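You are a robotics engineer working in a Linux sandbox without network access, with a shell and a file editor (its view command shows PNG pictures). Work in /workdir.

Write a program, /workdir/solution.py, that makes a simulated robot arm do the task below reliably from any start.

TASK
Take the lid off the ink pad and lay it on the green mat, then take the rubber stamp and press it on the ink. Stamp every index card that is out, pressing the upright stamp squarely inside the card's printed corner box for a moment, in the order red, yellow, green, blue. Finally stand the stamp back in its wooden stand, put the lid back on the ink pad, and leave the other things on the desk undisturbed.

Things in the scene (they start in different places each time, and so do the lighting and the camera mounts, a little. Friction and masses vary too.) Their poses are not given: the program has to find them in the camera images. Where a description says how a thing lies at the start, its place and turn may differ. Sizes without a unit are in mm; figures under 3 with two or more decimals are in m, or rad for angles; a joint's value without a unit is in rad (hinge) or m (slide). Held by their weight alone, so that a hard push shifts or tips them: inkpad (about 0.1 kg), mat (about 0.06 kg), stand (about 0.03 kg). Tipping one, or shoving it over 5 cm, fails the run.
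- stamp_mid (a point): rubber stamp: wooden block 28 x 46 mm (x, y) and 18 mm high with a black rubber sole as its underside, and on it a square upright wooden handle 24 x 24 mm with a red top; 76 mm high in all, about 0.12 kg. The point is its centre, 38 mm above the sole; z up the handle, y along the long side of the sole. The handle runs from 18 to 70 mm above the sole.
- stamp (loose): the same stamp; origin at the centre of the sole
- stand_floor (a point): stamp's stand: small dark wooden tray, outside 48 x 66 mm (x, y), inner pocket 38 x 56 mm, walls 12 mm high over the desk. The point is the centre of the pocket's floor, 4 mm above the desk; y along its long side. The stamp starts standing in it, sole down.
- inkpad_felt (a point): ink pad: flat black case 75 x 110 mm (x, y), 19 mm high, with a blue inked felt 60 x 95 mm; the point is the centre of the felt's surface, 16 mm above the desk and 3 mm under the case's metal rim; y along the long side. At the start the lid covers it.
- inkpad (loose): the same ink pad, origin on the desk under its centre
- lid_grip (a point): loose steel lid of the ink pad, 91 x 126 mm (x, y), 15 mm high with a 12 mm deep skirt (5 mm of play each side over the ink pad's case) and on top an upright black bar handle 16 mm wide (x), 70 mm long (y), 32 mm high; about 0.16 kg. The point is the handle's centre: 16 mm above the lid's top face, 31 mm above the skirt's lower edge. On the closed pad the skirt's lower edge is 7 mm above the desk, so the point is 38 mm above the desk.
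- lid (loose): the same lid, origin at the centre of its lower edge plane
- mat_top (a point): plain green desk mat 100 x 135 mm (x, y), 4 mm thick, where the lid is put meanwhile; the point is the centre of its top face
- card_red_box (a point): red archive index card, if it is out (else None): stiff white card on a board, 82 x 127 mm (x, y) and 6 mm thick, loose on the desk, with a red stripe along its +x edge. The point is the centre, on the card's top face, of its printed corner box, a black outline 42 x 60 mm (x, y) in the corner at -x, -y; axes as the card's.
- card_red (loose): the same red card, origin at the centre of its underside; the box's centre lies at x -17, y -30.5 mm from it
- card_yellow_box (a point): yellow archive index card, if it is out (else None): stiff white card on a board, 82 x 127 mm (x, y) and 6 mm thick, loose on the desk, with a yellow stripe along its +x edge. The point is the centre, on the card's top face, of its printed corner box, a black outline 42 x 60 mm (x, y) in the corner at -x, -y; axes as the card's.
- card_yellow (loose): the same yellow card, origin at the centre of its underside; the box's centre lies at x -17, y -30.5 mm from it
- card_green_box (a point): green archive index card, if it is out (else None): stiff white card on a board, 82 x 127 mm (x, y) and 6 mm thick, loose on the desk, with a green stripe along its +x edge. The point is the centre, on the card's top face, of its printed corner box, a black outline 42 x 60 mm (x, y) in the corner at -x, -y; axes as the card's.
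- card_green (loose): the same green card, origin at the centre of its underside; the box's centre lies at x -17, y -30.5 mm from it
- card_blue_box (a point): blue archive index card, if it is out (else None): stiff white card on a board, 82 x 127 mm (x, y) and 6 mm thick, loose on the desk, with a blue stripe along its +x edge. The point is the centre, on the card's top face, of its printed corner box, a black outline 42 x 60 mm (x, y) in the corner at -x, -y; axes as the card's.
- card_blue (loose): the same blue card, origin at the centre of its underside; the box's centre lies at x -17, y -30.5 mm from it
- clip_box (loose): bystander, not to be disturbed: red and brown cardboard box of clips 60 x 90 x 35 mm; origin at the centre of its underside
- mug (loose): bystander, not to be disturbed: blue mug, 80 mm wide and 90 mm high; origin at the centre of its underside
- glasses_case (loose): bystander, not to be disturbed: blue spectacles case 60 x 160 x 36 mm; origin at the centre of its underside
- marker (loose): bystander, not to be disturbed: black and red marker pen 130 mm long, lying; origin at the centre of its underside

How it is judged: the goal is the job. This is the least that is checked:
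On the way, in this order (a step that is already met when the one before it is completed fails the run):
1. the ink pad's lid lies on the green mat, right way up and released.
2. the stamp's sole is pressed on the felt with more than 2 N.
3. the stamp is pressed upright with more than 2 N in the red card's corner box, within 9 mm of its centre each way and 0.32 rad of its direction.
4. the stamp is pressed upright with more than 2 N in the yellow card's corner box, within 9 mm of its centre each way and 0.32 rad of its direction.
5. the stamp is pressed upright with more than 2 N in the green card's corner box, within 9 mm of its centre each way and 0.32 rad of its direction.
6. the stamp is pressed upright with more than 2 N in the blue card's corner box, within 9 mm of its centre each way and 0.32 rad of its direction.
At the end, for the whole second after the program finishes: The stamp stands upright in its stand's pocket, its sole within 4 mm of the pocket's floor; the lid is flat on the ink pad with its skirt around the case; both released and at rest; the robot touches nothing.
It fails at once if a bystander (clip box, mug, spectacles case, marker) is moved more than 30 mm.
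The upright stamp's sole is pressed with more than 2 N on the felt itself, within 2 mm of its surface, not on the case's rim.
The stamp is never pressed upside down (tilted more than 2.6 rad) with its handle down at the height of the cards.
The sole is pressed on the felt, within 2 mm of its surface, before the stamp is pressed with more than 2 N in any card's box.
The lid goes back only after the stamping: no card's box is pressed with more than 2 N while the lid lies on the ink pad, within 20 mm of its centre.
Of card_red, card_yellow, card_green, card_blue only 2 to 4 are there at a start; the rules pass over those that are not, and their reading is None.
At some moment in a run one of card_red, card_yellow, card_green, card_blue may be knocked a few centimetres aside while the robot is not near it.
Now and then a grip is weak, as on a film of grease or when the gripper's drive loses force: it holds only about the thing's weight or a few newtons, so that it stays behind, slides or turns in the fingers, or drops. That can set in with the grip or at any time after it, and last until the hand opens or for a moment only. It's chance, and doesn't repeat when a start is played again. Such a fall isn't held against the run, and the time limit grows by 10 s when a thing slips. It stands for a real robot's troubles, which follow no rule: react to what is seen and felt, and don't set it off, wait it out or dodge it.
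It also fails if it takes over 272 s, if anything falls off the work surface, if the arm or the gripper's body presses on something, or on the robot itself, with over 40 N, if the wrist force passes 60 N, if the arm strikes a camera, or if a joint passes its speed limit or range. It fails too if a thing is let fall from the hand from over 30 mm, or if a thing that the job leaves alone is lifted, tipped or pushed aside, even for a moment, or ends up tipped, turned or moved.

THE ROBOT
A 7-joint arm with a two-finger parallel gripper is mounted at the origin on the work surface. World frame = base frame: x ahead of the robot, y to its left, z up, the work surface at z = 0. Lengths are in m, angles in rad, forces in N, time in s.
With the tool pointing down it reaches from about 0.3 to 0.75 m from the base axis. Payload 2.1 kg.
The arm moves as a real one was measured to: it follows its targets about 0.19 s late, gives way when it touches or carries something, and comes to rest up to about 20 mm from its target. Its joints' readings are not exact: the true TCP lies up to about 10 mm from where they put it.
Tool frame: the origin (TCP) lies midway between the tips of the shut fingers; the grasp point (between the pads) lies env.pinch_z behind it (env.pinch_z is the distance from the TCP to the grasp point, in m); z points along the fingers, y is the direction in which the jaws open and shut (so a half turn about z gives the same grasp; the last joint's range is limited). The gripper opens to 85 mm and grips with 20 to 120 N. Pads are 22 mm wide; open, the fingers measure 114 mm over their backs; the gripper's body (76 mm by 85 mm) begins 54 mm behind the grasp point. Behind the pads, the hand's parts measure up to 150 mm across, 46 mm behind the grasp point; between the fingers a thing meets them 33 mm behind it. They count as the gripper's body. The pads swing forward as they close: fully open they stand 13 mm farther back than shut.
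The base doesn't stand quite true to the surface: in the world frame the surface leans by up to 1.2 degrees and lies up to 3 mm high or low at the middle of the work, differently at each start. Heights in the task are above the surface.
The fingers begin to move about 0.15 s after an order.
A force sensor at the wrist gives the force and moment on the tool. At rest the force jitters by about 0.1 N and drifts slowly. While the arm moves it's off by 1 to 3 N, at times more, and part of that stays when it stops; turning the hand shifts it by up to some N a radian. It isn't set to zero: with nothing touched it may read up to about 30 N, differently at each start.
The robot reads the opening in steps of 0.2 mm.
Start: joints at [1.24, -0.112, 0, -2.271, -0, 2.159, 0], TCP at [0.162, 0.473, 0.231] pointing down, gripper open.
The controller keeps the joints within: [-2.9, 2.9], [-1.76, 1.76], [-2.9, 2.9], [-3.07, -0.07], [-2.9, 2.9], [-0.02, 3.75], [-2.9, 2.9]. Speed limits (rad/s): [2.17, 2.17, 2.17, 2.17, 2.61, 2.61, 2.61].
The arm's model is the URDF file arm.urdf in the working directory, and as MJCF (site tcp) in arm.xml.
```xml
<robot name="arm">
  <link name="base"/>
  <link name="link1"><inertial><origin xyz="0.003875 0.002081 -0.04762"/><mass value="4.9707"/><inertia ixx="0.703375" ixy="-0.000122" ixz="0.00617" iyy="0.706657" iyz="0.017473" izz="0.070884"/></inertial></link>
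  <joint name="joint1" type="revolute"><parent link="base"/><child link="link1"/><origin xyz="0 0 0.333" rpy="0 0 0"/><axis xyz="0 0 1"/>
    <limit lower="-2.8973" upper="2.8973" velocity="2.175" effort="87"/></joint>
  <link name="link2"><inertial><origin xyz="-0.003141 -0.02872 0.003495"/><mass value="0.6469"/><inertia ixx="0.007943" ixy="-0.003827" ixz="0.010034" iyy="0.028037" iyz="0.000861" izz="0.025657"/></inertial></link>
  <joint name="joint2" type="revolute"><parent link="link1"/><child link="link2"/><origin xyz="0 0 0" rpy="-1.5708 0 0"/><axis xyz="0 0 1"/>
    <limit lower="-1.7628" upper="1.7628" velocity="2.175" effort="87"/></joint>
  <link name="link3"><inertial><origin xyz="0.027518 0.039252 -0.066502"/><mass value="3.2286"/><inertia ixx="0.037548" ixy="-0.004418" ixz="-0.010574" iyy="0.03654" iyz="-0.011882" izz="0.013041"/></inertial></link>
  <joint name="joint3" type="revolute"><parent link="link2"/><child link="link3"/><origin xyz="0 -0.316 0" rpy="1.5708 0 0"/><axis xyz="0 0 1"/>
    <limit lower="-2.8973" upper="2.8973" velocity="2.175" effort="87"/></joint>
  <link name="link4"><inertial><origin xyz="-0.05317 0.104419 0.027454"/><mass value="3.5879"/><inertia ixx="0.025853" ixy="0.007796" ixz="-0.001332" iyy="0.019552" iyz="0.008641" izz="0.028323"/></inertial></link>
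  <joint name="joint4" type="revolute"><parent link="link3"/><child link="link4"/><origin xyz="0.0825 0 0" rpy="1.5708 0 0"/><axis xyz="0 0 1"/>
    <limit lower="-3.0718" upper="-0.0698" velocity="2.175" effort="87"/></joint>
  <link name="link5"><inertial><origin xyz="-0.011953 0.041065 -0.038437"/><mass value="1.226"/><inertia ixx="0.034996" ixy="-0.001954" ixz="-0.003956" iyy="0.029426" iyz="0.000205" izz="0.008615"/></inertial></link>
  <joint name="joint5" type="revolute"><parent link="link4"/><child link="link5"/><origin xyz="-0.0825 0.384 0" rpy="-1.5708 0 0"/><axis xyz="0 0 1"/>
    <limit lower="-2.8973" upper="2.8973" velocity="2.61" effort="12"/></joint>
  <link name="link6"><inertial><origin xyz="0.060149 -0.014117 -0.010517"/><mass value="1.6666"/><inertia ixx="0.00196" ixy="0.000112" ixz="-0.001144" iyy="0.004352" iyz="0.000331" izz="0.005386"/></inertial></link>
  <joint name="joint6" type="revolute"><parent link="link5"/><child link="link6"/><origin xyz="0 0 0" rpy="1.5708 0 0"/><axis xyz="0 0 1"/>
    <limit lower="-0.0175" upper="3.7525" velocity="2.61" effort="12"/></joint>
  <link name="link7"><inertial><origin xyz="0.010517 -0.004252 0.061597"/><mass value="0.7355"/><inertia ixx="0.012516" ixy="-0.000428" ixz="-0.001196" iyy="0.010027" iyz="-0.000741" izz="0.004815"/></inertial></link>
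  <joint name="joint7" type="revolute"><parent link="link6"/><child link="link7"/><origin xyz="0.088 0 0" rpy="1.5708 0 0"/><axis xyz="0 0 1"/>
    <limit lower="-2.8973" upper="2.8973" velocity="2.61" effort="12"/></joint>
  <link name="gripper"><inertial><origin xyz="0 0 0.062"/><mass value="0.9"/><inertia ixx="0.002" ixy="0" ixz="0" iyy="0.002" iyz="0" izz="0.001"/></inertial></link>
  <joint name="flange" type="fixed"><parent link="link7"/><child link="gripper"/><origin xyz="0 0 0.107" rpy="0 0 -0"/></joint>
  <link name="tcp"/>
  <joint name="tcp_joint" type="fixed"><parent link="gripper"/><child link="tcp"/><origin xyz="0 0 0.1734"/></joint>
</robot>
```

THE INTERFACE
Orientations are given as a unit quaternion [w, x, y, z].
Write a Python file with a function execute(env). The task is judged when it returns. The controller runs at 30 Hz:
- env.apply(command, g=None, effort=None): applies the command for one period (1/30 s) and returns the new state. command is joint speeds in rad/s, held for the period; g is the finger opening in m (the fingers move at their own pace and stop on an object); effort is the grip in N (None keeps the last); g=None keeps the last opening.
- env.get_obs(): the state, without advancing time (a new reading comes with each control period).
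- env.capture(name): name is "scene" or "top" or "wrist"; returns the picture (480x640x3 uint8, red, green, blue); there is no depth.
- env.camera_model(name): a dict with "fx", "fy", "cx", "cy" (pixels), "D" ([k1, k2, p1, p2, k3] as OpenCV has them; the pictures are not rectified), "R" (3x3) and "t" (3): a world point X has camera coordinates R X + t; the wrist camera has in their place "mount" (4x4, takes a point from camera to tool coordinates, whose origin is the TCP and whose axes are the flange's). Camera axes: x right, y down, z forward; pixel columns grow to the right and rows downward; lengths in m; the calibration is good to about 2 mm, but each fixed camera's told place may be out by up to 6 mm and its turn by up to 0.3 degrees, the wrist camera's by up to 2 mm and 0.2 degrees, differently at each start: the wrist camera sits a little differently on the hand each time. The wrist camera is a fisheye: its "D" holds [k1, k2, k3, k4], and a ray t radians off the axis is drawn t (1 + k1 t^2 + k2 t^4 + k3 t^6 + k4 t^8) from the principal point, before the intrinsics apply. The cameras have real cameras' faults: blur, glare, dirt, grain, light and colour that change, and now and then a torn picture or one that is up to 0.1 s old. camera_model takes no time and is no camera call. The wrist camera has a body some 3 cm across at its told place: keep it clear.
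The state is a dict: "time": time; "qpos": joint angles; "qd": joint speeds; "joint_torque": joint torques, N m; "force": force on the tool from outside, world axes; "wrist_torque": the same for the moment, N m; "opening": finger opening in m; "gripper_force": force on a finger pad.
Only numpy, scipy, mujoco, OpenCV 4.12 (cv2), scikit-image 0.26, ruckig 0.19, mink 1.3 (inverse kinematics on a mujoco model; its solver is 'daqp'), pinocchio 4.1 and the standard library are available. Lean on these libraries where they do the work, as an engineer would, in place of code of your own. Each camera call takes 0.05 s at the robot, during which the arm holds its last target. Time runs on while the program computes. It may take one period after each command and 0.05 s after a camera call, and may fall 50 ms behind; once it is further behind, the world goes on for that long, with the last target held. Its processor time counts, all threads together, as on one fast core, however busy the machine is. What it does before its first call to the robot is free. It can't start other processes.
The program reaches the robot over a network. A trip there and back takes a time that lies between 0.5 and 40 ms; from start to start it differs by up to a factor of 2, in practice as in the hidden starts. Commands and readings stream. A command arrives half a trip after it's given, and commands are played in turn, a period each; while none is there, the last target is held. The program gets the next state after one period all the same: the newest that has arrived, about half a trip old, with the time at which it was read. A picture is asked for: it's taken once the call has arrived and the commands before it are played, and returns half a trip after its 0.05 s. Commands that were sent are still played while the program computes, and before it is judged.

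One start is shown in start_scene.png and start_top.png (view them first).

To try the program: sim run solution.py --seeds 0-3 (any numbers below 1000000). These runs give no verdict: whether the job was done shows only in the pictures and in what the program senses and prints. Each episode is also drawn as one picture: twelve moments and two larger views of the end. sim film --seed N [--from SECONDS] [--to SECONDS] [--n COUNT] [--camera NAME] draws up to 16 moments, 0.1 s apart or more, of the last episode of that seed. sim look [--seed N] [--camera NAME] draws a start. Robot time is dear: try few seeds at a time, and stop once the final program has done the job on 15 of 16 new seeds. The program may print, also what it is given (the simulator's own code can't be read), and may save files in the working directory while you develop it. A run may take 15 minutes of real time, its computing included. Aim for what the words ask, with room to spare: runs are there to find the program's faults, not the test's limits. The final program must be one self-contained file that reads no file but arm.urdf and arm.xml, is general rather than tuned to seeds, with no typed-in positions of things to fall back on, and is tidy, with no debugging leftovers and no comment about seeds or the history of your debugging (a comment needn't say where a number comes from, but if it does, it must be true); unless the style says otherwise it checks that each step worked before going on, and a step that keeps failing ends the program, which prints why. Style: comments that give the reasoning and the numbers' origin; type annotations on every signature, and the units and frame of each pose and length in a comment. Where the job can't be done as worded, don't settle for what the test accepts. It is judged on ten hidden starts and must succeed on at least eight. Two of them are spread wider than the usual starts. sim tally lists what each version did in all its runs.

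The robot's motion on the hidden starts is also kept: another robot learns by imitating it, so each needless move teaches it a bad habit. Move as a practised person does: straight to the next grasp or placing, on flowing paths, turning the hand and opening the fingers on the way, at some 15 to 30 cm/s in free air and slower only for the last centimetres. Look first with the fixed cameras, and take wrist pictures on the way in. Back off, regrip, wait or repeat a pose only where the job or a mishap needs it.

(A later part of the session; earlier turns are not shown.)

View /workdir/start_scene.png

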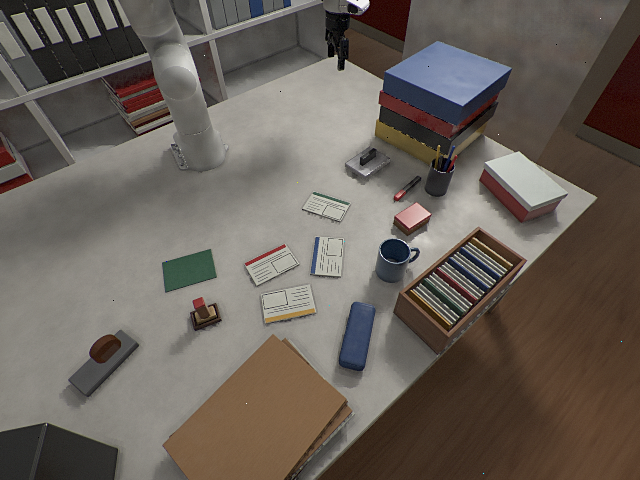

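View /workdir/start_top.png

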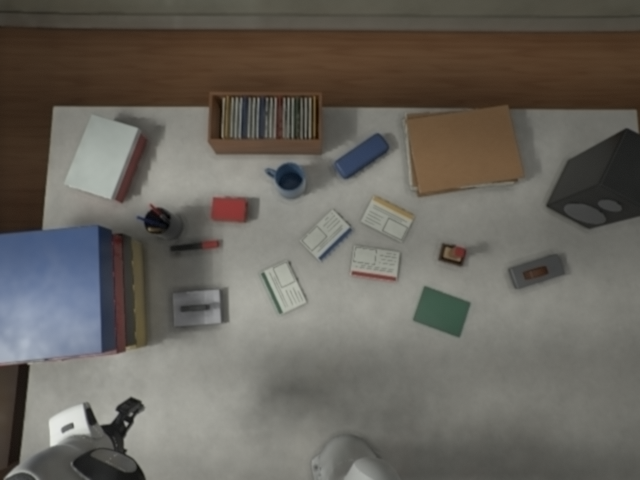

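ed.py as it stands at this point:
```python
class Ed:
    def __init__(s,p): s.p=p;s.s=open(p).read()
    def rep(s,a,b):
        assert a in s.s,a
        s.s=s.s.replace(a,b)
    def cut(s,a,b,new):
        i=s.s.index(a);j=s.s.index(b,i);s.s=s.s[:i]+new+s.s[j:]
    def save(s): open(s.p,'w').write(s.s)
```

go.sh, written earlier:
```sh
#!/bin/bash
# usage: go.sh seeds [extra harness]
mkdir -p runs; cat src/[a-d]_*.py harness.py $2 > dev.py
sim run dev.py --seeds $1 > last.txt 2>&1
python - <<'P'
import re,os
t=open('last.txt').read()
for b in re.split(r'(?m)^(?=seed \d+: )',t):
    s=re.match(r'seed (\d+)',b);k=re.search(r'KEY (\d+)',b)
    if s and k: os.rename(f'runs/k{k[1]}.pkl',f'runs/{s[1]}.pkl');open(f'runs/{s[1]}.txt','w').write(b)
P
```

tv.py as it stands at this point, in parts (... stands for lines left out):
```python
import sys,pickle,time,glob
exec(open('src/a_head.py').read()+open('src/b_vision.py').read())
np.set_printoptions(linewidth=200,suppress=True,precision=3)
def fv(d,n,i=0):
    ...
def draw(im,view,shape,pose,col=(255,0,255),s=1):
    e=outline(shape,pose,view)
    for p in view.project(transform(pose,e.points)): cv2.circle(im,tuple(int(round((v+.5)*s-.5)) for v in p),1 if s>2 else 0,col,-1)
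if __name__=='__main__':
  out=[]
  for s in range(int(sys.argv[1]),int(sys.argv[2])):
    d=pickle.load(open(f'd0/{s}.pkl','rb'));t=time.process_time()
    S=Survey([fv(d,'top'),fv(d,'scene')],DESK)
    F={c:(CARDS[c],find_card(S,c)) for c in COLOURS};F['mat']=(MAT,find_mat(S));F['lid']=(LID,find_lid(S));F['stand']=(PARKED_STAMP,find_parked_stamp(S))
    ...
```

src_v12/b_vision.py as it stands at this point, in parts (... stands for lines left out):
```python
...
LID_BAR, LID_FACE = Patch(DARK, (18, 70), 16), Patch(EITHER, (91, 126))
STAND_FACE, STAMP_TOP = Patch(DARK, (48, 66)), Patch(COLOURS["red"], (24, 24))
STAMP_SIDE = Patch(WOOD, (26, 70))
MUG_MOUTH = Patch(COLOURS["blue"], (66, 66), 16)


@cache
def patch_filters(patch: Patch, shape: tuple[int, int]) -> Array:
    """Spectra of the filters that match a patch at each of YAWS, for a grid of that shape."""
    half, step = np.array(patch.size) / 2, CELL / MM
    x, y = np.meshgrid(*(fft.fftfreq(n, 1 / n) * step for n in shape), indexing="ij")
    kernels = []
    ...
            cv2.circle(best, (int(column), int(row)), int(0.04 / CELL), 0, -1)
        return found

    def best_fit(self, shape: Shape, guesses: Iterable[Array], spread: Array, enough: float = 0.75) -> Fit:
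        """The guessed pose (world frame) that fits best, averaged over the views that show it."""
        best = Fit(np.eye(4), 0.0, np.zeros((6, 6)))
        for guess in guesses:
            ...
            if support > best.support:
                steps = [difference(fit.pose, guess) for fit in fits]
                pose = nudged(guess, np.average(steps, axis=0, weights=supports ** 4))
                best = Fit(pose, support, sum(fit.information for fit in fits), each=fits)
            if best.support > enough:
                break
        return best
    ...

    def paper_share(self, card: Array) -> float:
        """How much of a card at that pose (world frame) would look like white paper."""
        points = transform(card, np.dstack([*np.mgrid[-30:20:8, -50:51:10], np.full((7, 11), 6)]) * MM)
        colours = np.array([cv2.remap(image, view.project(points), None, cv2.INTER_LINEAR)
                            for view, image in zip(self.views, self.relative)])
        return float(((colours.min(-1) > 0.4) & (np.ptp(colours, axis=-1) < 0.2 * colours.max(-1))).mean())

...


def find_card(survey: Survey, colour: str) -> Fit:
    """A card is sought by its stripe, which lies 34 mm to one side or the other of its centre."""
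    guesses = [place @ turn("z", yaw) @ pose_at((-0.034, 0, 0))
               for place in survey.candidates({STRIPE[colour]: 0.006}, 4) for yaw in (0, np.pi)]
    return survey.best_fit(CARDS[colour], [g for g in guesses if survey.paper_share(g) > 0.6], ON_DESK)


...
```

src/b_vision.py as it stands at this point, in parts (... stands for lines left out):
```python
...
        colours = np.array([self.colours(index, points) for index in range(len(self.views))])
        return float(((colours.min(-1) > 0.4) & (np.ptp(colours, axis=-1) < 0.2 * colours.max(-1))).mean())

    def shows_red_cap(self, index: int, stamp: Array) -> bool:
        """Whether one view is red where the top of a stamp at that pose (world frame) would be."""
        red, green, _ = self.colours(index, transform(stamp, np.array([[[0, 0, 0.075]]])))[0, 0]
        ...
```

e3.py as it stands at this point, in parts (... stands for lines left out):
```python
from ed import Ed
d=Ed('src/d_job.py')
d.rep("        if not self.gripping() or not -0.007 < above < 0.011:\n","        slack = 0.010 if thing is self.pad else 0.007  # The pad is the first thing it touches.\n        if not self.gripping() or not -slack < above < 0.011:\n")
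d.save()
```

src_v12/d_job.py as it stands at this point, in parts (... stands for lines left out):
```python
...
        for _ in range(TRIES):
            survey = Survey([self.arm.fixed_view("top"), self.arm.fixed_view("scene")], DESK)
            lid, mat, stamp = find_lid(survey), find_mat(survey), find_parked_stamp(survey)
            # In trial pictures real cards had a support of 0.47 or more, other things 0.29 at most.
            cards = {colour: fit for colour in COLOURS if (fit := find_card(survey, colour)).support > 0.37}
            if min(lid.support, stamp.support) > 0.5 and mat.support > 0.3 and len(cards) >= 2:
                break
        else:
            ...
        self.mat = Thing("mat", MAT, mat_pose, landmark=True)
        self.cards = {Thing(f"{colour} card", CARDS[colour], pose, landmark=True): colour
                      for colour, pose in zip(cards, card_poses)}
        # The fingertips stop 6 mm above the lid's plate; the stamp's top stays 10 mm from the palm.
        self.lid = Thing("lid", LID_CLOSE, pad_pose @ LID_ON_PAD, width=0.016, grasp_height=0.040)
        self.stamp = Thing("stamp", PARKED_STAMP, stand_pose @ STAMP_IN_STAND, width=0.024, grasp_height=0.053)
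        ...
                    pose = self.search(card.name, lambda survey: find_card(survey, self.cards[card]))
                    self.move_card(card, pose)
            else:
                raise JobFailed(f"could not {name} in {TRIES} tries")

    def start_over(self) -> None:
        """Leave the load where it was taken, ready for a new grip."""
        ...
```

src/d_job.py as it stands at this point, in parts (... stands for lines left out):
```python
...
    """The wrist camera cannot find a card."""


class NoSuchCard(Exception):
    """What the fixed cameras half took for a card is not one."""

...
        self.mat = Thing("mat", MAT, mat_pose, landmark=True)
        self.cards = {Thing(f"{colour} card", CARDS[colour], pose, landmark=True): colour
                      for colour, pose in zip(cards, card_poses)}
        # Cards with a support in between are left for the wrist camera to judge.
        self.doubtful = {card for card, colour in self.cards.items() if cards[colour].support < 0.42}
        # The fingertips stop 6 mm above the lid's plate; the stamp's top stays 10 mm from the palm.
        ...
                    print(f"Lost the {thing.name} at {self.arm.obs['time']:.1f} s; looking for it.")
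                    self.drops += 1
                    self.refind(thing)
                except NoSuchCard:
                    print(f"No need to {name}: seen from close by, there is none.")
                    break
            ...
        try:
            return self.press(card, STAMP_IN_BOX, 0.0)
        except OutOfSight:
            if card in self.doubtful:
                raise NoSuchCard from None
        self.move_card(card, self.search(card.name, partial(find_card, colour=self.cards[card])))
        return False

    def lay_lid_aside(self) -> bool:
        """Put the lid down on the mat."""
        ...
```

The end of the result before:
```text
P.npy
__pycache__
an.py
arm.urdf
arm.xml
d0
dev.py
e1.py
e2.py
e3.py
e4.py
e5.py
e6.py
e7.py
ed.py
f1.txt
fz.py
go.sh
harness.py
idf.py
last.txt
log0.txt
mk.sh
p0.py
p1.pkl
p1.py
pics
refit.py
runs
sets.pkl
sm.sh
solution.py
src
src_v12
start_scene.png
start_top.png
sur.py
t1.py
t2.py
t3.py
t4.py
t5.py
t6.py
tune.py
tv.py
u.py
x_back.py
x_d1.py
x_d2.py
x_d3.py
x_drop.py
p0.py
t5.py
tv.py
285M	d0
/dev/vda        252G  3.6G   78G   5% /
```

```bash
cd /workdir && cat p0.py; cat > p2.py <<'E'
import pickle
def execute(env):
    k='%d'%(abs(env.get_obs()['force'][0])*1e6);d={}
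    for n in('top','scene'): d[n]=[env.capture(n)];d[n+'_m']=env.camera_model(n)
    pickle.dump(d,open(f'd0/k{k}.pkl','wb'));print('KEY',k)
E
for r in 200-203 36-67 68-99; do sim run p2.py --seeds $r > l2.txt 2>&1; python - <<'P'
import re,os
for b in re.split(r'(?m)^(?=seed \d+: )',open('l2.txt').read()):
    s=re.match(r'seed (\d+)',b);k=re.search(r'KEY (\d+)',b)
    if s and k: os.rename(f'd0/k{k[1]}.pkl',f'd0/{s[1]}.pkl')
P
tail -1 l2.txt; done; ls d0 | wc -l
```

```text
import numpy as np, cv2, pickle, time, os
def execute(env):
    o=env.get_obs()
    d={'obs':o}
    for n in ('scene','top','wrist'):
        d[n+'_m']=env.camera_model(n)
        d[n]=[env.capture(n) for _ in range(3)]
    k='%d'%(abs(o['force'][0])*1e6)
    print(k)
    pickle.dump(d,open('d0/k%s.pkl'%k,'wb'))
4 run
32 run
32 run
104
```

```bash
cd /workdir && export OMP_NUM_THREADS=1 && nproc && cat > t7.py <<'E'
exec(open('tv.py').read().split("if __name__")[0])
from multiprocessing import Pool
def one(s):
    d=pickle.load(open(f'd0/{s}.pkl','rb'));S=Survey([fv(d,'top'),fv(d,'scene')],DESK);rows=[]
    for c in COLOURS:
        f=find_card(S,c);cols=[]
        for i,x in enumerate(f.each):
            st=S.colours(i,transform(x.pose,np.dstack([*np.mgrid[32:37:2,-50:51:10],np.full((3,11),6)])*MM)).reshape(-1,3)
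            pa=S.colours(i,transform(x.pose,np.dstack([*np.mgrid[-30:20:8,-50:51:10],np.full((7,11),6)])*MM)).reshape(-1,3)
            cols.append(np.median(st,0)/np.median(pa,0))
        rows.append((s,c,f.support,[x.support for x in f.each],f.pose[:2,3],cols,S.paper_share(f.pose)))
    o=[(k,fn(S)) for k,fn in(('mat',find_mat),('lid',find_lid),('stamp',find_parked_stamp))]
    return rows,(s,[(k,f.support,f.pose[:2,3],yaw_of(f.pose)) for k,f in o])
seeds=list(range(100))+[200,201,202,203]
with Pool(4) as p: res=p.map(one,seeds)
pickle.dump(res,open('det.pkl','wb'))
rows=sorted((r for a,_ in res for r in a),key=lambda r:r[2])
for r in rows:
    if .2<r[2]<.56: print(r[0],r[1],'%.2f'%r[2],np.round(r[3],2),r[4],*[np.round(c,2) for c in r[5]],'%.2f'%r[6])
for i in range(3):
    a=sorted((b[1][i][1],b[0]) for _,b in res);print(res[0][1][1][i][0],[(round(x,2),s) for x,s in a[:6]]);P=np.array([b[1][i][2] for _,b in res]);print(P.min(0),P.max(0))
P=np.array([r[4] for r in rows if r[2]>.5]);print(P.min(0),P.max(0),np.linalg.norm(P,axis=1).max())
E
python t7.py
```

```text
1
34 red 0.20 [0.08 0.25] [0.373 0.248] [0.92 0.91 0.91] [0.52 0.41 0.35] 0.79
68 green 0.21 [0.07 0.25] [0.601 0.415] [0.68 0.77 0.72] [0.86 1.07 1.  ] 0.94
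7 yellow 0.21 [0.   0.27] [0.583 0.594] [0.97 1.02 0.93] [1.05 1.06 0.84] 0.66
73 yellow 0.21 [0.04 0.26] [0.574 0.598] [1.11 1.13 1.01] [1.05 1.1  0.84] 0.62
52 yellow 0.21 [0.07 0.25] [0.597 0.579] [1.13 1.13 0.96] [0.92 0.94 0.84] 0.70
31 green 0.22 [0.   0.29] [ 0.506 -0.13 ] [0.47 0.53 0.62] [0.35 0.48 0.71] 1.00
90 green 0.22 [0.   0.29] [0.631 0.387] [0.99 0.99 0.98] [0.38 0.58 0.6 ] 0.75
15 blue 0.22 [0.09 0.26] [0.804 0.188] [0.36 0.52 0.71] [0.63 0.74 0.93] 0.64
3 red 0.22 [0.27 0.08] [0.335 0.634] [1.3  0.96 0.78] [1.31 1.19 1.01] 0.61
8 yellow 0.22 [0.  0.3] [0.279 0.625] [1.1 1.2 1. ] [1.59 1.55 1.16] 0.71
55 red 0.24 [0.17 0.26] [0.56  0.308] [0.79 0.61 0.61] [0.78 0.47 0.45] 0.85
76 blue 0.24 [0.05 0.3 ] [0.795 0.212] [0.58 0.7  0.81] [0.59 0.7  0.8 ] 0.69
83 blue 0.25 [0.1 0.3] [ 0.791 -0.035] [0.96 0.96 0.94] [0.53 0.59 0.79] 0.54
95 red 0.26 [0.31 0.09] [0.338 0.629] [1.32 1.03 0.85] [1.07 1.07 1.01] 0.70
30 green 0.26 [0.   0.35] [0.676 0.096] [0.39 0.44 0.51] [0.29 0.38 0.56] 1.00
14 yellow 0.26 [0.   0.35] [0.499 0.546] [1.09 1.01 0.8 ] [1.08 0.97 0.63] 0.79
0 green 0.27 [0.   0.36] [0.359 0.392] [1.07 1.02 1.04] [0.98 0.98 0.98] 0.97
48 green 0.31 [0.04 0.41] [0.65 0.1 ] [0.67 0.77 0.64] [0.58 0.8  0.7 ] 0.64
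86 green 0.32 [0.2  0.36] [0.642 0.222] [0.57 0.6  0.56] [0.17 0.23 0.31] 0.98
202 red 0.36 [0.19 0.42] [0.324 0.65 ] [1.27 0.95 0.79] [0.97 0.99 0.94] 0.60
56 yellow 0.36 [0.   0.49] [0.688 0.008] [0.63 0.69 0.66] [0.47 0.58 0.52] 1.00
92 yellow 0.40 [0.   0.54] [0.428 0.053] [0.58 0.65 0.6 ] [0.45 0.62 0.54] 1.00
93 red 0.42 [0.43 0.39] [ 0.591 -0.018] [0.65 0.46 0.47] [0.76 0.41 0.38] 1.00
51 green 0.43 [0.39 0.44] [ 0.529 -0.063] [0.55 0.59 0.52] [0.82 0.83 0.82] 1.00
72 green 0.46 [0.   0.61] [0.458 0.16 ] [0.98 0.99 1.01] [0.35 0.45 0.65] 1.00
35 green 0.47 [0.27 0.54] [0.668 0.066] [0.41 0.45 0.45] [0.36 0.45 0.43] 1.00
98 red 0.48 [0.31 0.54] [ 0.647 -0.042] [0.65 0.55 0.52] [0.76 0.57 0.59] 1.00
17 green 0.50 [0.11 0.63] [0.682 0.119] [0.48 0.55 0.53] [0.72 0.8  0.76] 1.00
61 yellow 0.50 [0.53 0.41] [ 0.522 -0.021] [0.95 0.86 0.68] [0.99 0.88 0.53] 1.00
36 green 0.50 [0.15 0.62] [0.548 0.027] [0.52 0.58 0.55] [0.37 0.52 0.44] 1.00
29 green 0.51 [0.12 0.64] [ 0.488 -0.071] [0.52 0.58 0.53] [0.75 0.79 0.81] 1.00
28 green 0.52 [0.07 0.67] [ 0.505 -0.025] [0.63 0.68 0.66] [0.46 0.61 0.55] 1.00
71 green 0.52 [0.08 0.67] [ 0.692 -0.011] [0.47 0.55 0.51] [0.42 0.56 0.51] 1.00
83 green 0.52 [0.09 0.66] [ 0.568 -0.06 ] [0.51 0.58 0.54] [0.49 0.58 0.53] 1.00
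47 green 0.52 [0.05 0.68] [0.383 0.2  ] [0.67 0.74 0.7 ] [0.5  0.64 0.56] 1.00
80 green 0.53 [0.1  0.67] [ 0.679 -0.052] [0.51 0.58 0.55] [0.4  0.53 0.47] 1.00
19 red 0.53 [0.35 0.59] [0.585 0.001] [0.64 0.48 0.49] [0.71 0.35 0.35] 1.00
84 green 0.53 [0.11 0.67] [ 0.598 -0.154] [0.51 0.59 0.56] [0.44 0.59 0.52] 1.00
90 blue 0.53 [0.08 0.68] [ 0.487 -0.186] [0.74 0.75 0.79] [0.38 0.48 0.69] 1.00
39 green 0.53 [0.   0.71] [ 0.515 -0.134] [0.85 0.88 0.87] [0.44 0.61 0.54] 1.00
31 yellow 0.53 [0.53 0.53] [0.614 0.002] [0.97 0.91 0.71] [1.02 0.88 0.45] 1.00
34 green 0.53 [0.11 0.68] [0.529 0.037] [0.53 0.59 0.53] [0.48 0.59 0.54] 1.00
5 red 0.54 [0.4  0.58] [0.422 0.065] [0.64 0.53 0.54] [0.67 0.3  0.31] 1.00
89 green 0.54 [0.16 0.67] [0.707 0.077] [0.72 0.79 0.76] [0.49 0.7  0.6 ] 1.00
50 green 0.54 [0.17 0.67] [0.547 0.072] [0.53 0.61 0.58] [0.43 0.58 0.5 ] 1.00
56 green 0.54 [0.17 0.67] [0.687 0.011] [0.62 0.67 0.65] [0.47 0.59 0.52] 1.00
72 blue 0.54 [0.09 0.69] [0.454 0.164] [0.54 0.6  0.69] [0.34 0.45 0.64] 1.00
19 green 0.54 [0.   0.72] [ 0.458 -0.168] [0.49 0.52 0.62] [0.31 0.42 0.67] 1.00
75 yellow 0.54 [0.55 0.52] [0.416 0.18 ] [0.96 0.88 0.71] [0.99 0.89 0.68] 1.00
3 green 0.54 [0.18 0.67] [ 0.525 -0.105] [0.54 0.62 0.58] [0.42 0.57 0.5 ] 1.00
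88 green 0.55 [0.19 0.67] [ 0.561 -0.014] [0.63 0.69 0.66] [0.52 0.66 0.62] 1.00
14 green 0.55 [0.01 0.73] [0.527 0.182] [0.55 0.62 0.59] [0.45 0.56 0.49] 1.00
90 red 0.55 [0.16 0.68] [0.515 0.182] [0.85 0.76 0.76] [0.81 0.4  0.4 ] 1.00
23 green 0.55 [0.35 0.61] [0.68 0.12] [0.57 0.64 0.59] [0.6  0.7  0.67] 1.00
74 green 0.55 [0.28 0.65] [0.648 0.028] [0.56 0.62 0.59] [0.42 0.57 0.52] 1.00
2 green 0.56 [0.11 0.7 ] [ 0.423 -0.069] [0.5  0.57 0.54] [0.4  0.55 0.48] 1.00
29 yellow 0.56 [0.53 0.57] [0.458 0.147] [0.94 0.83 0.68] [1.   0.85 0.72] 1.00
203 green 0.56 [0.39 0.62] [ 0.486 -0.103] [0.55 0.61 0.56] [0.63 0.69 0.6 ] 1.00
mat [(0.43, 29), (0.46, 40), (0.49, 200), (0.53, 20), (0.53, 70), (0.59, 46)]
[ 0.335 -0.388] [0.683 0.426]
lid [(0.6, 45), (0.61, 67), (0.63, 83), (0.63, 9), (0.66, 97), (0.67, 22)]
[ 0.33  -0.397] [0.663 0.36 ]
stamp [(0.72, 94), (0.73, 48), (0.75, 12), (0.76, 41), (0.78, 21), (0.78, 74)]
[ 0.333 -0.399] [0.685 0.425]
[ 0.374 -0.211] [0.714 0.221] 0.7163254761713862
```

```bash
cd /workdir && export OMP_NUM_THREADS=1 && cat > t8.py <<'E'
exec(open('tv.py').read().split("if __name__")[0])
res=pickle.load(open('det.pkl','rb'));rows=[r for a,_ in res for r in a]
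def hue(c): return np.degrees(np.arctan2(3**.5*(c[1]-c[2]),2*c[0]-c[1]-c[2]))%360
for col in COLOURS:
    R=[r for r in rows if r[1]==col and r[2]>.41];H=np.array([hue(sum(r[5])) for r in R]);H=(H+60)%360-60
    S=np.array([np.ptp(sum(r[5])) for r in R]);o=np.argsort(H)
    print(col,len(R),'hue',[(R[i][0],round(H[i])) for i in list(o[:4])+list(o[-6:])],'med',np.median(H).round(),'sat',np.sort(S)[:5],'paper',np.sort([r[6] for r in R])[:5])
    for v in (0,1): print('   view',v,np.percentile([(hue(r[5][v])+60)%360-60 for r in R],[0,3,10,50,90,97,100]).round())
E
python t8.py
```

```text
red 81 hue [(26, -5), (6, -5), (25, -4), (70, -4), (83, 3), (203, 3), (73, 3), (32, 3), (40, 4), (84, 6)] med -0.0 sat [0.299 0.3   0.357 0.369 0.398] paper [0.942 0.942 0.994 0.994 1.   ]
   view 0 [-12.  -7.  -2.   2.   6.   8.  11.]
   view 1 [-7. -5. -3. -1.  2.  5.  7.]
yellow 85 hue [(29, 31), (67, 34), (70, 36), (26, 37), (81, 48), (51, 48), (9, 50), (18, 51), (5, 52), (93, 130)] med 42.0 sat [0.142 0.456 0.535 0.544 0.544] paper [0.994 1.    1.    1.    1.   ]
   view 0 [ 34.  36.  37.  42.  48.  51. 152.]
   view 1 [ 28.  37.  39.  42.  48.  50. 117.]
green 78 hue [(51, 106), (203, 114), (93, 129), (22, 137), (6, 164), (35, 170), (67, 172), (200, 220), (72, 221), (19, 223)] med 152.0 sat [0.078 0.098 0.134 0.135 0.138] paper [1. 1. 1. 1. 1.]
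   view 0 [ 97. 124. 134. 151. 161. 203. 235.]
   view 1 [ 98. 136. 143. 152. 166. 212. 222.]
blue 77 hue [(85, 218), (72, 218), (71, 219), (46, 219), (75, 226), (45, 226), (6, 227), (16, 227), (29, 227), (70, 228)] med 222.0 sat [0.159 0.262 0.266 0.308 0.316] paper [0.974 1.    1.    1.    1.   ]
   view 0 [211. 213. 215. 220. 225. 227. 228.]
   view 1 [219. 219. 221. 223. 226. 230. 235.]
```

```bash
cd /workdir && export OMP_NUM_THREADS=1 && cat > e8.py <<'E'
from ed import Ed
b=Ed('src/b_vision.py')
b.rep('''    def best_fit(self, shape: Shape, guesses: Iterable[Array], spread: Array, enough: float = 0.75) -> Fit:
        """The guessed pose (world frame) that fits best, averaged over the views that show it."""''','''    def best_fit(self, shape: Shape, guesses: Iterable[Array], spread: Array, enough: float = 0.75,
                 plausible: Callable[[Fit], bool] | None = None) -> Fit:
        """The guessed pose (world frame; off by spread, in m and rad) that fits best, averaged over
        the views that show it. The search ends at a fit with enough support."""''')
b.rep('''                best = Fit(pose, support, sum(fit.information for fit in fits), each=fits)
''','''                merged = Fit(pose, support, sum(fit.information for fit in fits), each=fits)
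                best = merged if plausible is None or plausible(merged) else best
''')
b.rep('''        points = transform(card, np.dstack([*np.mgrid[-30:20:8, -50:51:10], np.full((7, 11), 6)]) * MM)
        colours = np.array([self.colours(index, points) for index in range(len(self.views))])
''','''        colours = np.array([self.colours(index, transform(card, ON_PAPER)) for index in range(len(self.views))])
''')
b.rep('''    def shows_red_cap(''','''    def stripe_colour(self, card: Fit) -> str | None:
        """The name of a fitted card's colour, by its stripe's hue against its own paper."""
        red, green, blue = sum(np.median(self.colours(index, transform(fit.pose, ON_STRIPE)), (0, 1))
                               / np.median(self.colours(index, transform(fit.pose, ON_PAPER)), (0, 1))
                               for index, fit in enumerate(card.each))
        hue = np.degrees(np.arctan2(np.sqrt(3) * (green - blue), 2 * red - green - blue))
        return next((name for name, (low, high) in HUES.items() if (hue - low) % 360 < high - low), None)

    def shows_red_cap(''')
b.rep('''MUG_MOUTH = Patch(COLOURS["blue"], (66, 66), 16)
''','''MUG_MOUTH = Patch(COLOURS["blue"], (66, 66), 16)
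# Points (m, the card's frame) at which a card's colours are read.
ON_PAPER = np.dstack([*np.mgrid[-30:20:8, -50:51:10], np.full((7, 11), 6)]) * MM
ON_STRIPE = np.dstack([*np.mgrid[32:37:2, -50:51:10], np.full((3, 11), 6)]) * MM
# Degrees of hue. In trial pictures the stripes lay at -5 to 6, 31 to 52, 106 to 172 and 218 to 228.
HUES = {"red": (-40, 19), "yellow": (19, 75), "green": (75, 198), "blue": (198, 280)}
''')
b.rep('''    """A card is sought by its stripe, which lies 34 mm to one side or the other of its centre."""''','''    """A card is sought by its stripe, which lies 34 mm to one side or the other of its centre.
    Any card's edges fit any other's, so the stripe's hue has the last word."""''')
b.rep('''if survey.paper_share(g) > 0.6], ON_DESK)''','''if survey.paper_share(g) > 0.6], ON_DESK,
                           plausible=lambda fit: survey.stripe_colour(fit) == colour)''')
b.save()
d=Ed('src/d_job.py')
d.cut("            # In trial pictures real cards had","            if min(lid.support",'''            # In trial pictures real cards had a support of over 0.4 and a paper share of over 0.9.
            cards = {colour: fit for colour in COLOURS
                     if (fit := find_card(survey, colour)).support > 0.3 and survey.paper_share(fit.pose) > 0.78}
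''')
d.cut("        # Cards with a support in between","        # The fingertips stop","")
d.cut("class NoSuchCard","TRIES = ","")
d.cut("                except NoSuchCard:","            else:\n                raise JobFailed(f\"could not","")
d.rep('''            if card in self.doubtful:
                raise NoSuchCard from None
        self.move_card(card, self.search(card.name, partial(find_card, colour=self.cards[card])))
        return False
''','''            self.move_card(card, self.search(card.name, partial(find_card, colour=self.cards[card])))
            return False
''')
d.save()
E
python e8.py; sed -i 's/if .2<r\[2\]<.56/if .1<r[2]<.52/' t7.py; cat >> t7.py <<'E'
from collections import Counter
n=Counter()
for a,b in res:
    c=[r for r in a if r[2]>.3 and r[6]>.78];n[len(c)]+=1
    pts=[r[4] for r in c]+[x[2] for x in b[1]]
    m=min(norm(p-q) for p,q in combinations(pts,2))
    if m<.1: print('close',b[0],m)
print(n)
E
python t7.py; sed 's/0,16,19,23,25,31,32,2,6/x/' t5.py >/dev/null; ./go.sh 203; grep -E '^ +2[3-9]\.|^ +30\.|Could' runs/203.txt
```

```text
46 green 0.10 [0.   0.13] [0.446 0.321] [0.44 0.56 0.51] [0.38 0.52 0.46] 1.00
66 red 0.10 [0.02 0.13] [0.406 0.411] [1.03 0.99 0.99] [0.9  0.62 0.49] 0.79
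64 yellow 0.11 [0.   0.14] [0.258 0.544] [1.05 1.03 0.89] [1.18 1.07 0.69] 0.96
56 yellow 0.11 [0.   0.14] [0.478 0.537] [1.06 1.01 0.83] [1.   0.96 0.84] 0.89
89 red 0.11 [0.   0.14] [0.431 0.371] [0.81 0.59 0.61] [0.68 0.51 0.55] 0.89
98 blue 0.11 [0.   0.15] [0.825 0.041] [0.62 0.73 0.92] [0.81 0.95 1.18] 0.79
0 red 0.11 [0.   0.15] [0.636 0.245] [0.87 0.59 0.59] [0.87 0.65 0.7 ] 1.00
52 green 0.11 [0.   0.15] [ 0.403 -0.272] [0.54 0.65 0.59] [0.41 0.57 0.5 ] 0.88
93 yellow 0.11 [0.01 0.15] [0.248 0.553] [0.94 0.93 0.84] [0.97 0.94 0.61] 1.00
61 blue 0.12 [0.01 0.15] [0.732 0.132] [0.22 0.3  0.44] [1.   1.   0.97] 0.74
89 yellow 0.12 [0.   0.16] [0.243 0.557] [0.99 0.97 0.93] [1.12 1.05 0.69] 1.00
96 yellow 0.12 [0.01 0.15] [0.544 0.537] [0.94 0.92 0.83] [0.45 0.48 0.56] 0.56
5 green 0.12 [0.   0.16] [0.419 0.278] [0.52 0.63 0.59] [0.37 0.54 0.47] 0.94
3 red 0.12 [0.02 0.15] [0.475 0.259] [0.83 0.55 0.55] [1.02 0.52 0.54] 0.61
66 blue 0.12 [0.02 0.16] [0.79  0.239] [0.43 0.5  0.61] [0.94 0.94 0.94] 0.80
3 blue 0.12 [0.   0.17] [ 0.69  -0.009] [0.35 0.42 0.62] [0.32 0.39 0.59] 0.92
75 red 0.12 [0.   0.17] [0.579 0.276] [0.84 0.54 0.53] [1.01 1.01 1.  ] 0.97
82 blue 0.13 [0.   0.17] [0.645 0.236] [1.07 1.06 1.06] [0.46 0.48 0.5 ] 0.97
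92 yellow 0.13 [0.   0.17] [0.512 0.573] [1.05 1.   1.03] [0.63 0.65 0.53] 0.63
64 blue 0.13 [0.   0.17] [ 0.821 -0.013] [0.86 0.9  1.02] [0.65 0.79 1.13] 0.99
95 red 0.13 [0.   0.17] [0.49  0.349] [0.85 0.76 0.75] [0.94 0.65 0.66] 0.97
31 red 0.13 [0.01 0.17] [0.363 0.209] [0.98 0.96 0.97] [0.78 0.58 0.51] 0.78
87 blue 0.13 [0.03 0.17] [0.621 0.56 ] [1.24 1.18 1.07] [0.24 0.27 0.45] 0.76
28 red 0.13 [0.03 0.17] [0.559 0.437] [0.79 0.54 0.53] [0.98 0.71 0.73] 0.94
12 red 0.13 [0.04 0.17] [0.709 0.36 ] [0.37 0.35 0.36] [0.64 0.48 0.49] 0.98
31 green 0.14 [0.04 0.17] [0.528 0.368] [0.58 0.7  0.66] [0.55 0.71 0.66] 0.91
96 green 0.14 [0.06 0.16] [0.466 0.339] [0.51 0.62 0.58] [0.43 0.58 0.52] 1.00
25 blue 0.14 [0.09 0.15] [ 0.742 -0.069] [0.67 0.8  1.16] [0.39 0.45 0.63] 1.00
57 green 0.14 [0.03 0.18] [0.511 0.281] [0.59 0.72 0.64] [0.59 0.82 0.69] 1.00
9 red 0.15 [0.03 0.19] [0.364 0.285] [0.92 0.92 0.92] [0.64 0.49 0.42] 0.84
20 green 0.15 [0.02 0.19] [0.56  0.211] [0.41 0.53 0.5 ] [0.37 0.49 0.45] 1.00
85 yellow 0.15 [0.16 0.12] [0.513 0.539] [1.15 1.11 0.88] [0.99 0.96 0.68] 0.83
80 red 0.15 [0.03 0.19] [ 0.397 -0.337] [0.82 0.8  0.8 ] [0.62 0.47 0.44] 0.67
203 yellow 0.15 [0.02 0.2 ] [0.277 0.625] [1.09 1.16 1.05] [1.3  1.26 1.11] 0.76
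30 red 0.15 [0.  0.2] [0.597 0.298] [0.75 0.66 0.63] [0.72 0.5  0.42] 0.72
79 yellow 0.15 [0.03 0.19] [0.289 0.617] [1.23 1.27 1.14] [1.93 1.79 1.19] 0.63
86 blue 0.16 [0.08 0.18] [ 0.741 -0.07 ] [0.41 0.46 0.66] [0.36 0.44 0.62] 0.99
28 blue 0.16 [0.01 0.21] [0.782 0.19 ] [0.49 0.58 0.7 ] [0.72 0.76 0.82] 0.72
21 green 0.16 [0.11 0.18] [ 0.625 -0.221] [0.45 0.57 0.51] [0.53 0.66 0.6 ] 1.00
67 blue 0.16 [0.09 0.19] [ 0.744 -0.073] [0.35 0.43 0.59] [0.38 0.46 0.66] 1.00
13 red 0.17 [0.03 0.21] [0.378 0.443] [1.04 1.01 1.  ] [0.97 0.74 0.66] 0.73
12 green 0.17 [0.04 0.21] [ 0.616 -0.192] [0.48 0.6  0.54] [0.58 0.7  0.65] 1.00
2 blue 0.17 [0.01 0.22] [ 0.756 -0.023] [0.37 0.47 0.74] [0.34 0.42 0.63] 0.85
88 yellow 0.17 [0.1  0.19] [0.52 0.55] [1.07 1.03 0.85] [1.05 0.98 0.75] 0.84
19 yellow 0.17 [0.05 0.22] [0.508 0.551] [1.1  1.04 0.88] [1.04 0.95 0.66] 0.73
53 green 0.18 [0.03 0.23] [ 0.574 -0.367] [0.39 0.53 0.47] [0.43 0.57 0.51] 1.00
202 blue 0.18 [0.08 0.21] [ 0.763 -0.079] [0.34 0.4  0.58] [0.41 0.47 0.68] 1.00
49 red 0.19 [0.   0.25] [ 0.423 -0.336] [0.77 0.66 0.65] [0.81 0.57 0.44] 0.82
14 blue 0.19 [0.   0.25] [0.78  0.264] [0.31 0.4  0.51] [0.48 0.51 0.58] 0.81
0 green 0.20 [0.   0.26] [0.304 0.456] [0.5  0.59 0.56] [0.58 0.71 0.68] 0.99
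202 red 0.20 [0.01 0.26] [ 0.527 -0.251] [0.79 0.51 0.47] [0.72 0.56 0.55] 0.73
34 red 0.20 [0.08 0.25] [0.373 0.248] [0.92 0.91 0.91] [0.52 0.41 0.35] 0.79
68 green 0.21 [0.07 0.25] [0.601 0.415] [0.68 0.77 0.72] [0.86 1.07 1.  ] 0.94
7 yellow 0.21 [0.   0.27] [0.583 0.594] [0.97 1.02 0.93] [1.05 1.06 0.84] 0.66
73 yellow 0.21 [0.04 0.26] [0.574 0.598] [1.11 1.13 1.01] [1.05 1.1  0.84] 0.62
52 yellow 0.21 [0.07 0.25] [0.597 0.579] [1.13 1.13 0.96] [0.92 0.94 0.84] 0.70
90 green 0.22 [0.   0.29] [0.631 0.387] [0.99 0.99 0.98] [0.38 0.58 0.6 ] 0.75
15 blue 0.22 [0.09 0.26] [0.804 0.188] [0.36 0.52 0.71] [0.63 0.74 0.93] 0.64
8 yellow 0.22 [0.  0.3] [0.279 0.625] [1.1 1.2 1. ] [1.59 1.55 1.16] 0.71
55 red 0.24 [0.17 0.26] [0.56  0.308] [0.79 0.61 0.61] [0.78 0.47 0.45] 0.85
76 blue 0.24 [0.05 0.3 ] [0.795 0.212] [0.58 0.7  0.81] [0.59 0.7  0.8 ] 0.69
83 blue 0.25 [0.1 0.3] [ 0.791 -0.035] [0.96 0.96 0.94] [0.53 0.59 0.79] 0.54
14 yellow 0.26 [0.   0.35] [0.499 0.546] [1.09 1.01 0.8 ] [1.08 0.97 0.63] 0.79
19 green 0.29 [0.   0.38] [ 0.582 -0.   ] [0.97 0.98 0.98] [0.98 0.98 0.98] 0.96
48 green 0.31 [0.04 0.41] [0.65 0.1 ] [0.67 0.77 0.64] [0.58 0.8  0.7 ] 0.64
86 green 0.32 [0.2  0.36] [0.642 0.222] [0.57 0.6  0.56] [0.17 0.23 0.31] 0.98
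93 red 0.42 [0.43 0.39] [ 0.591 -0.018] [0.65 0.46 0.47] [0.76 0.41 0.38] 1.00
51 green 0.43 [0.39 0.44] [ 0.529 -0.063] [0.55 0.59 0.52] [0.82 0.83 0.82] 1.00
35 green 0.47 [0.27 0.54] [0.668 0.066] [0.41 0.45 0.45] [0.36 0.45 0.43] 1.00
98 red 0.48 [0.31 0.54] [ 0.647 -0.042] [0.65 0.55 0.52] [0.76 0.57 0.59] 1.00
17 green 0.50 [0.11 0.63] [0.682 0.119] [0.48 0.55 0.53] [0.72 0.8  0.76] 1.00
61 yellow 0.50 [0.53 0.41] [ 0.522 -0.021] [0.95 0.86 0.68] [0.99 0.88 0.53] 1.00
36 green 0.50 [0.15 0.62] [0.548 0.027] [0.52 0.58 0.55] [0.37 0.52 0.44] 1.00
29 green 0.51 [0.12 0.64] [ 0.488 -0.071] [0.52 0.58 0.53] [0.75 0.79 0.81] 1.00
28 green 0.52 [0.07 0.67] [ 0.505 -0.025] [0.63 0.68 0.66] [0.46 0.61 0.55] 1.00
71 green 0.52 [0.08 0.67] [ 0.692 -0.011] [0.47 0.55 0.51] [0.42 0.56 0.51] 1.00
mat [(0.43, 29), (0.46, 40), (0.49, 200), (0.53, 20), (0.53, 70), (0.59, 46)]
[ 0.335 -0.388] [0.683 0.426]
lid [(0.6, 45), (0.61, 67), (0.63, 83), (0.63, 9), (0.66, 97), (0.67, 22)]
[ 0.33  -0.397] [0.663 0.36 ]
stamp [(0.72, 94), (0.73, 48), (0.75, 12), (0.76, 41), (0.78, 21), (0.78, 74)]
[ 0.333 -0.399] [0.685 0.425]
[ 0.374 -0.211] [0.714 0.221] 0.7163254761713862
Counter({4: 38, 3: 34, 2: 32})
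    23.69 held stamp 0.52 [-0.9, -1.2, -0.9, -1.0, -0.4, 0.4] chi 40 sp 0.0 v 0
    23.69 look blue card 0.00 [0.0, 0.0, 0.0, 0.0, 0.0, 0.0] chi 0 sp 7.5 v 281
    24.04 held stamp 0.48 [-0.5, -1.2, -1.0, -0.4, -4.3, 0.5] chi 33 sp 0.0 v 0
    24.04 look blue card 0.00 [-0.8, 2.3, 0.4, -0.1, 0.3, -1.0] chi 0 sp 4.2 v 123
    24.30 held stamp 0.55 [0.0, -1.3, -0.7, -0.8, -2.6, 0.5] chi 35 sp 0.0 v 0
    24.30 look blue card 0.00 [0.4, -0.1, 0.2, -0.1, 0.2, 0.3] chi 0 sp 3.0 v 28
    24.30 refind 1.0 [-46.2  -4.5   2.9  16.9   1.5   9.2]
    24.30 look blue card 1.00 [0.1, 0.2, 0.5, 0.2, 0.5, -3.1] chi 0 sp 7.1 v 28
    25.10 touch 8.488896475019299 [11.8  3.5  1. ]
    25.15 TRUTH blue card sup 0.03 0.55 xyz [11.9 11.8  0.7] yaw 0.007 tilt 0.015
    Could not stamp the blue card at 25.1 s; trying again.
    25.40 held stamp 0.52 [-0.0, -1.0, -1.1, -0.3, -4.4, 0.4] chi 30 sp 0.0 v 0
    25.40 look blue card 0.00 [-0.4, 0.4, -0.0, -0.1, -0.2, -0.5] chi 0 sp 2.5 v 39
    25.40 refind 0.21793326902925297 [-67.2 -39.5   4.4  17.1   1.8   8.4]
    25.65 held stamp 0.56 [-0.1, -1.1, -1.0, -0.1, -4.5, 0.5] chi 32 sp 0.0 v 0
    25.65 look blue card 0.00 [-0.4, 0.3, 0.2, -0.1, -0.0, -1.7] chi 0 sp 2.3 v 14
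    25.65 refind 0.2464689586473548 [-67.1 -39.7   4.3  17.1   1.8   5.9]
    25.90 held stamp 0.52 [-0.7, -1.0, -1.6, -1.5, -2.3, 0.2] chi 40 sp 0.0 v 0
    25.90 look blue card 0.00 [-0.3, 0.3, 0.0, -0.1, -0.1, -1.1] chi 0 sp 2.4 v 24
    26.15 held stamp 0.52 [0.4, -1.0, -1.0, -0.2, -4.5, 0.4] chi 28 sp 0.0 v 0
    26.15 look blue card 0.00 [-0.2, 0.4, -0.2, -0.2, -0.4, -1.2] chi 0 sp 2.3 v 7
    27.33 held stamp 0.48 [0.6, -1.0, -1.3, -0.2, -4.3, 0.5] chi 29 sp 0.0 v 0
    27.44 search blue card 0.778906386493387 [1.0, 0.03, 0.65] [453.8 167.6  -0.9] [   0.2    0.1 1000. ]
    Could not stamp the blue card at 27.4 s; trying again.
    27.60 held stamp 0.48 [0.5, -1.2, -1.3, -0.6, -3.9, 0.5] chi 33 sp 0.0 v 0
    27.60 look blue card 1.00 [0.4, 0.5, 0.4, 0.6, -1.3, -0.5] chi 0 sp 7.1 v 1
    27.92 held stamp 0.51 [0.7, -1.1, -1.1, -0.2, -2.3, 0.5] chi 28 sp 0.0 v 0
    27.92 look blue card 1.00 [0.2, 0.1, 1.0, 1.2, -1.9, -2.0] chi 0 sp 2.9 v 68
    29.55 touch 8.768960531188487 [-0.9 -0.   0. ]
    29.60 TRUTH blue card sup 1.00 0.50 xyz [ 2.  -1.   0.1] yaw -0.005 tilt 0.002
```

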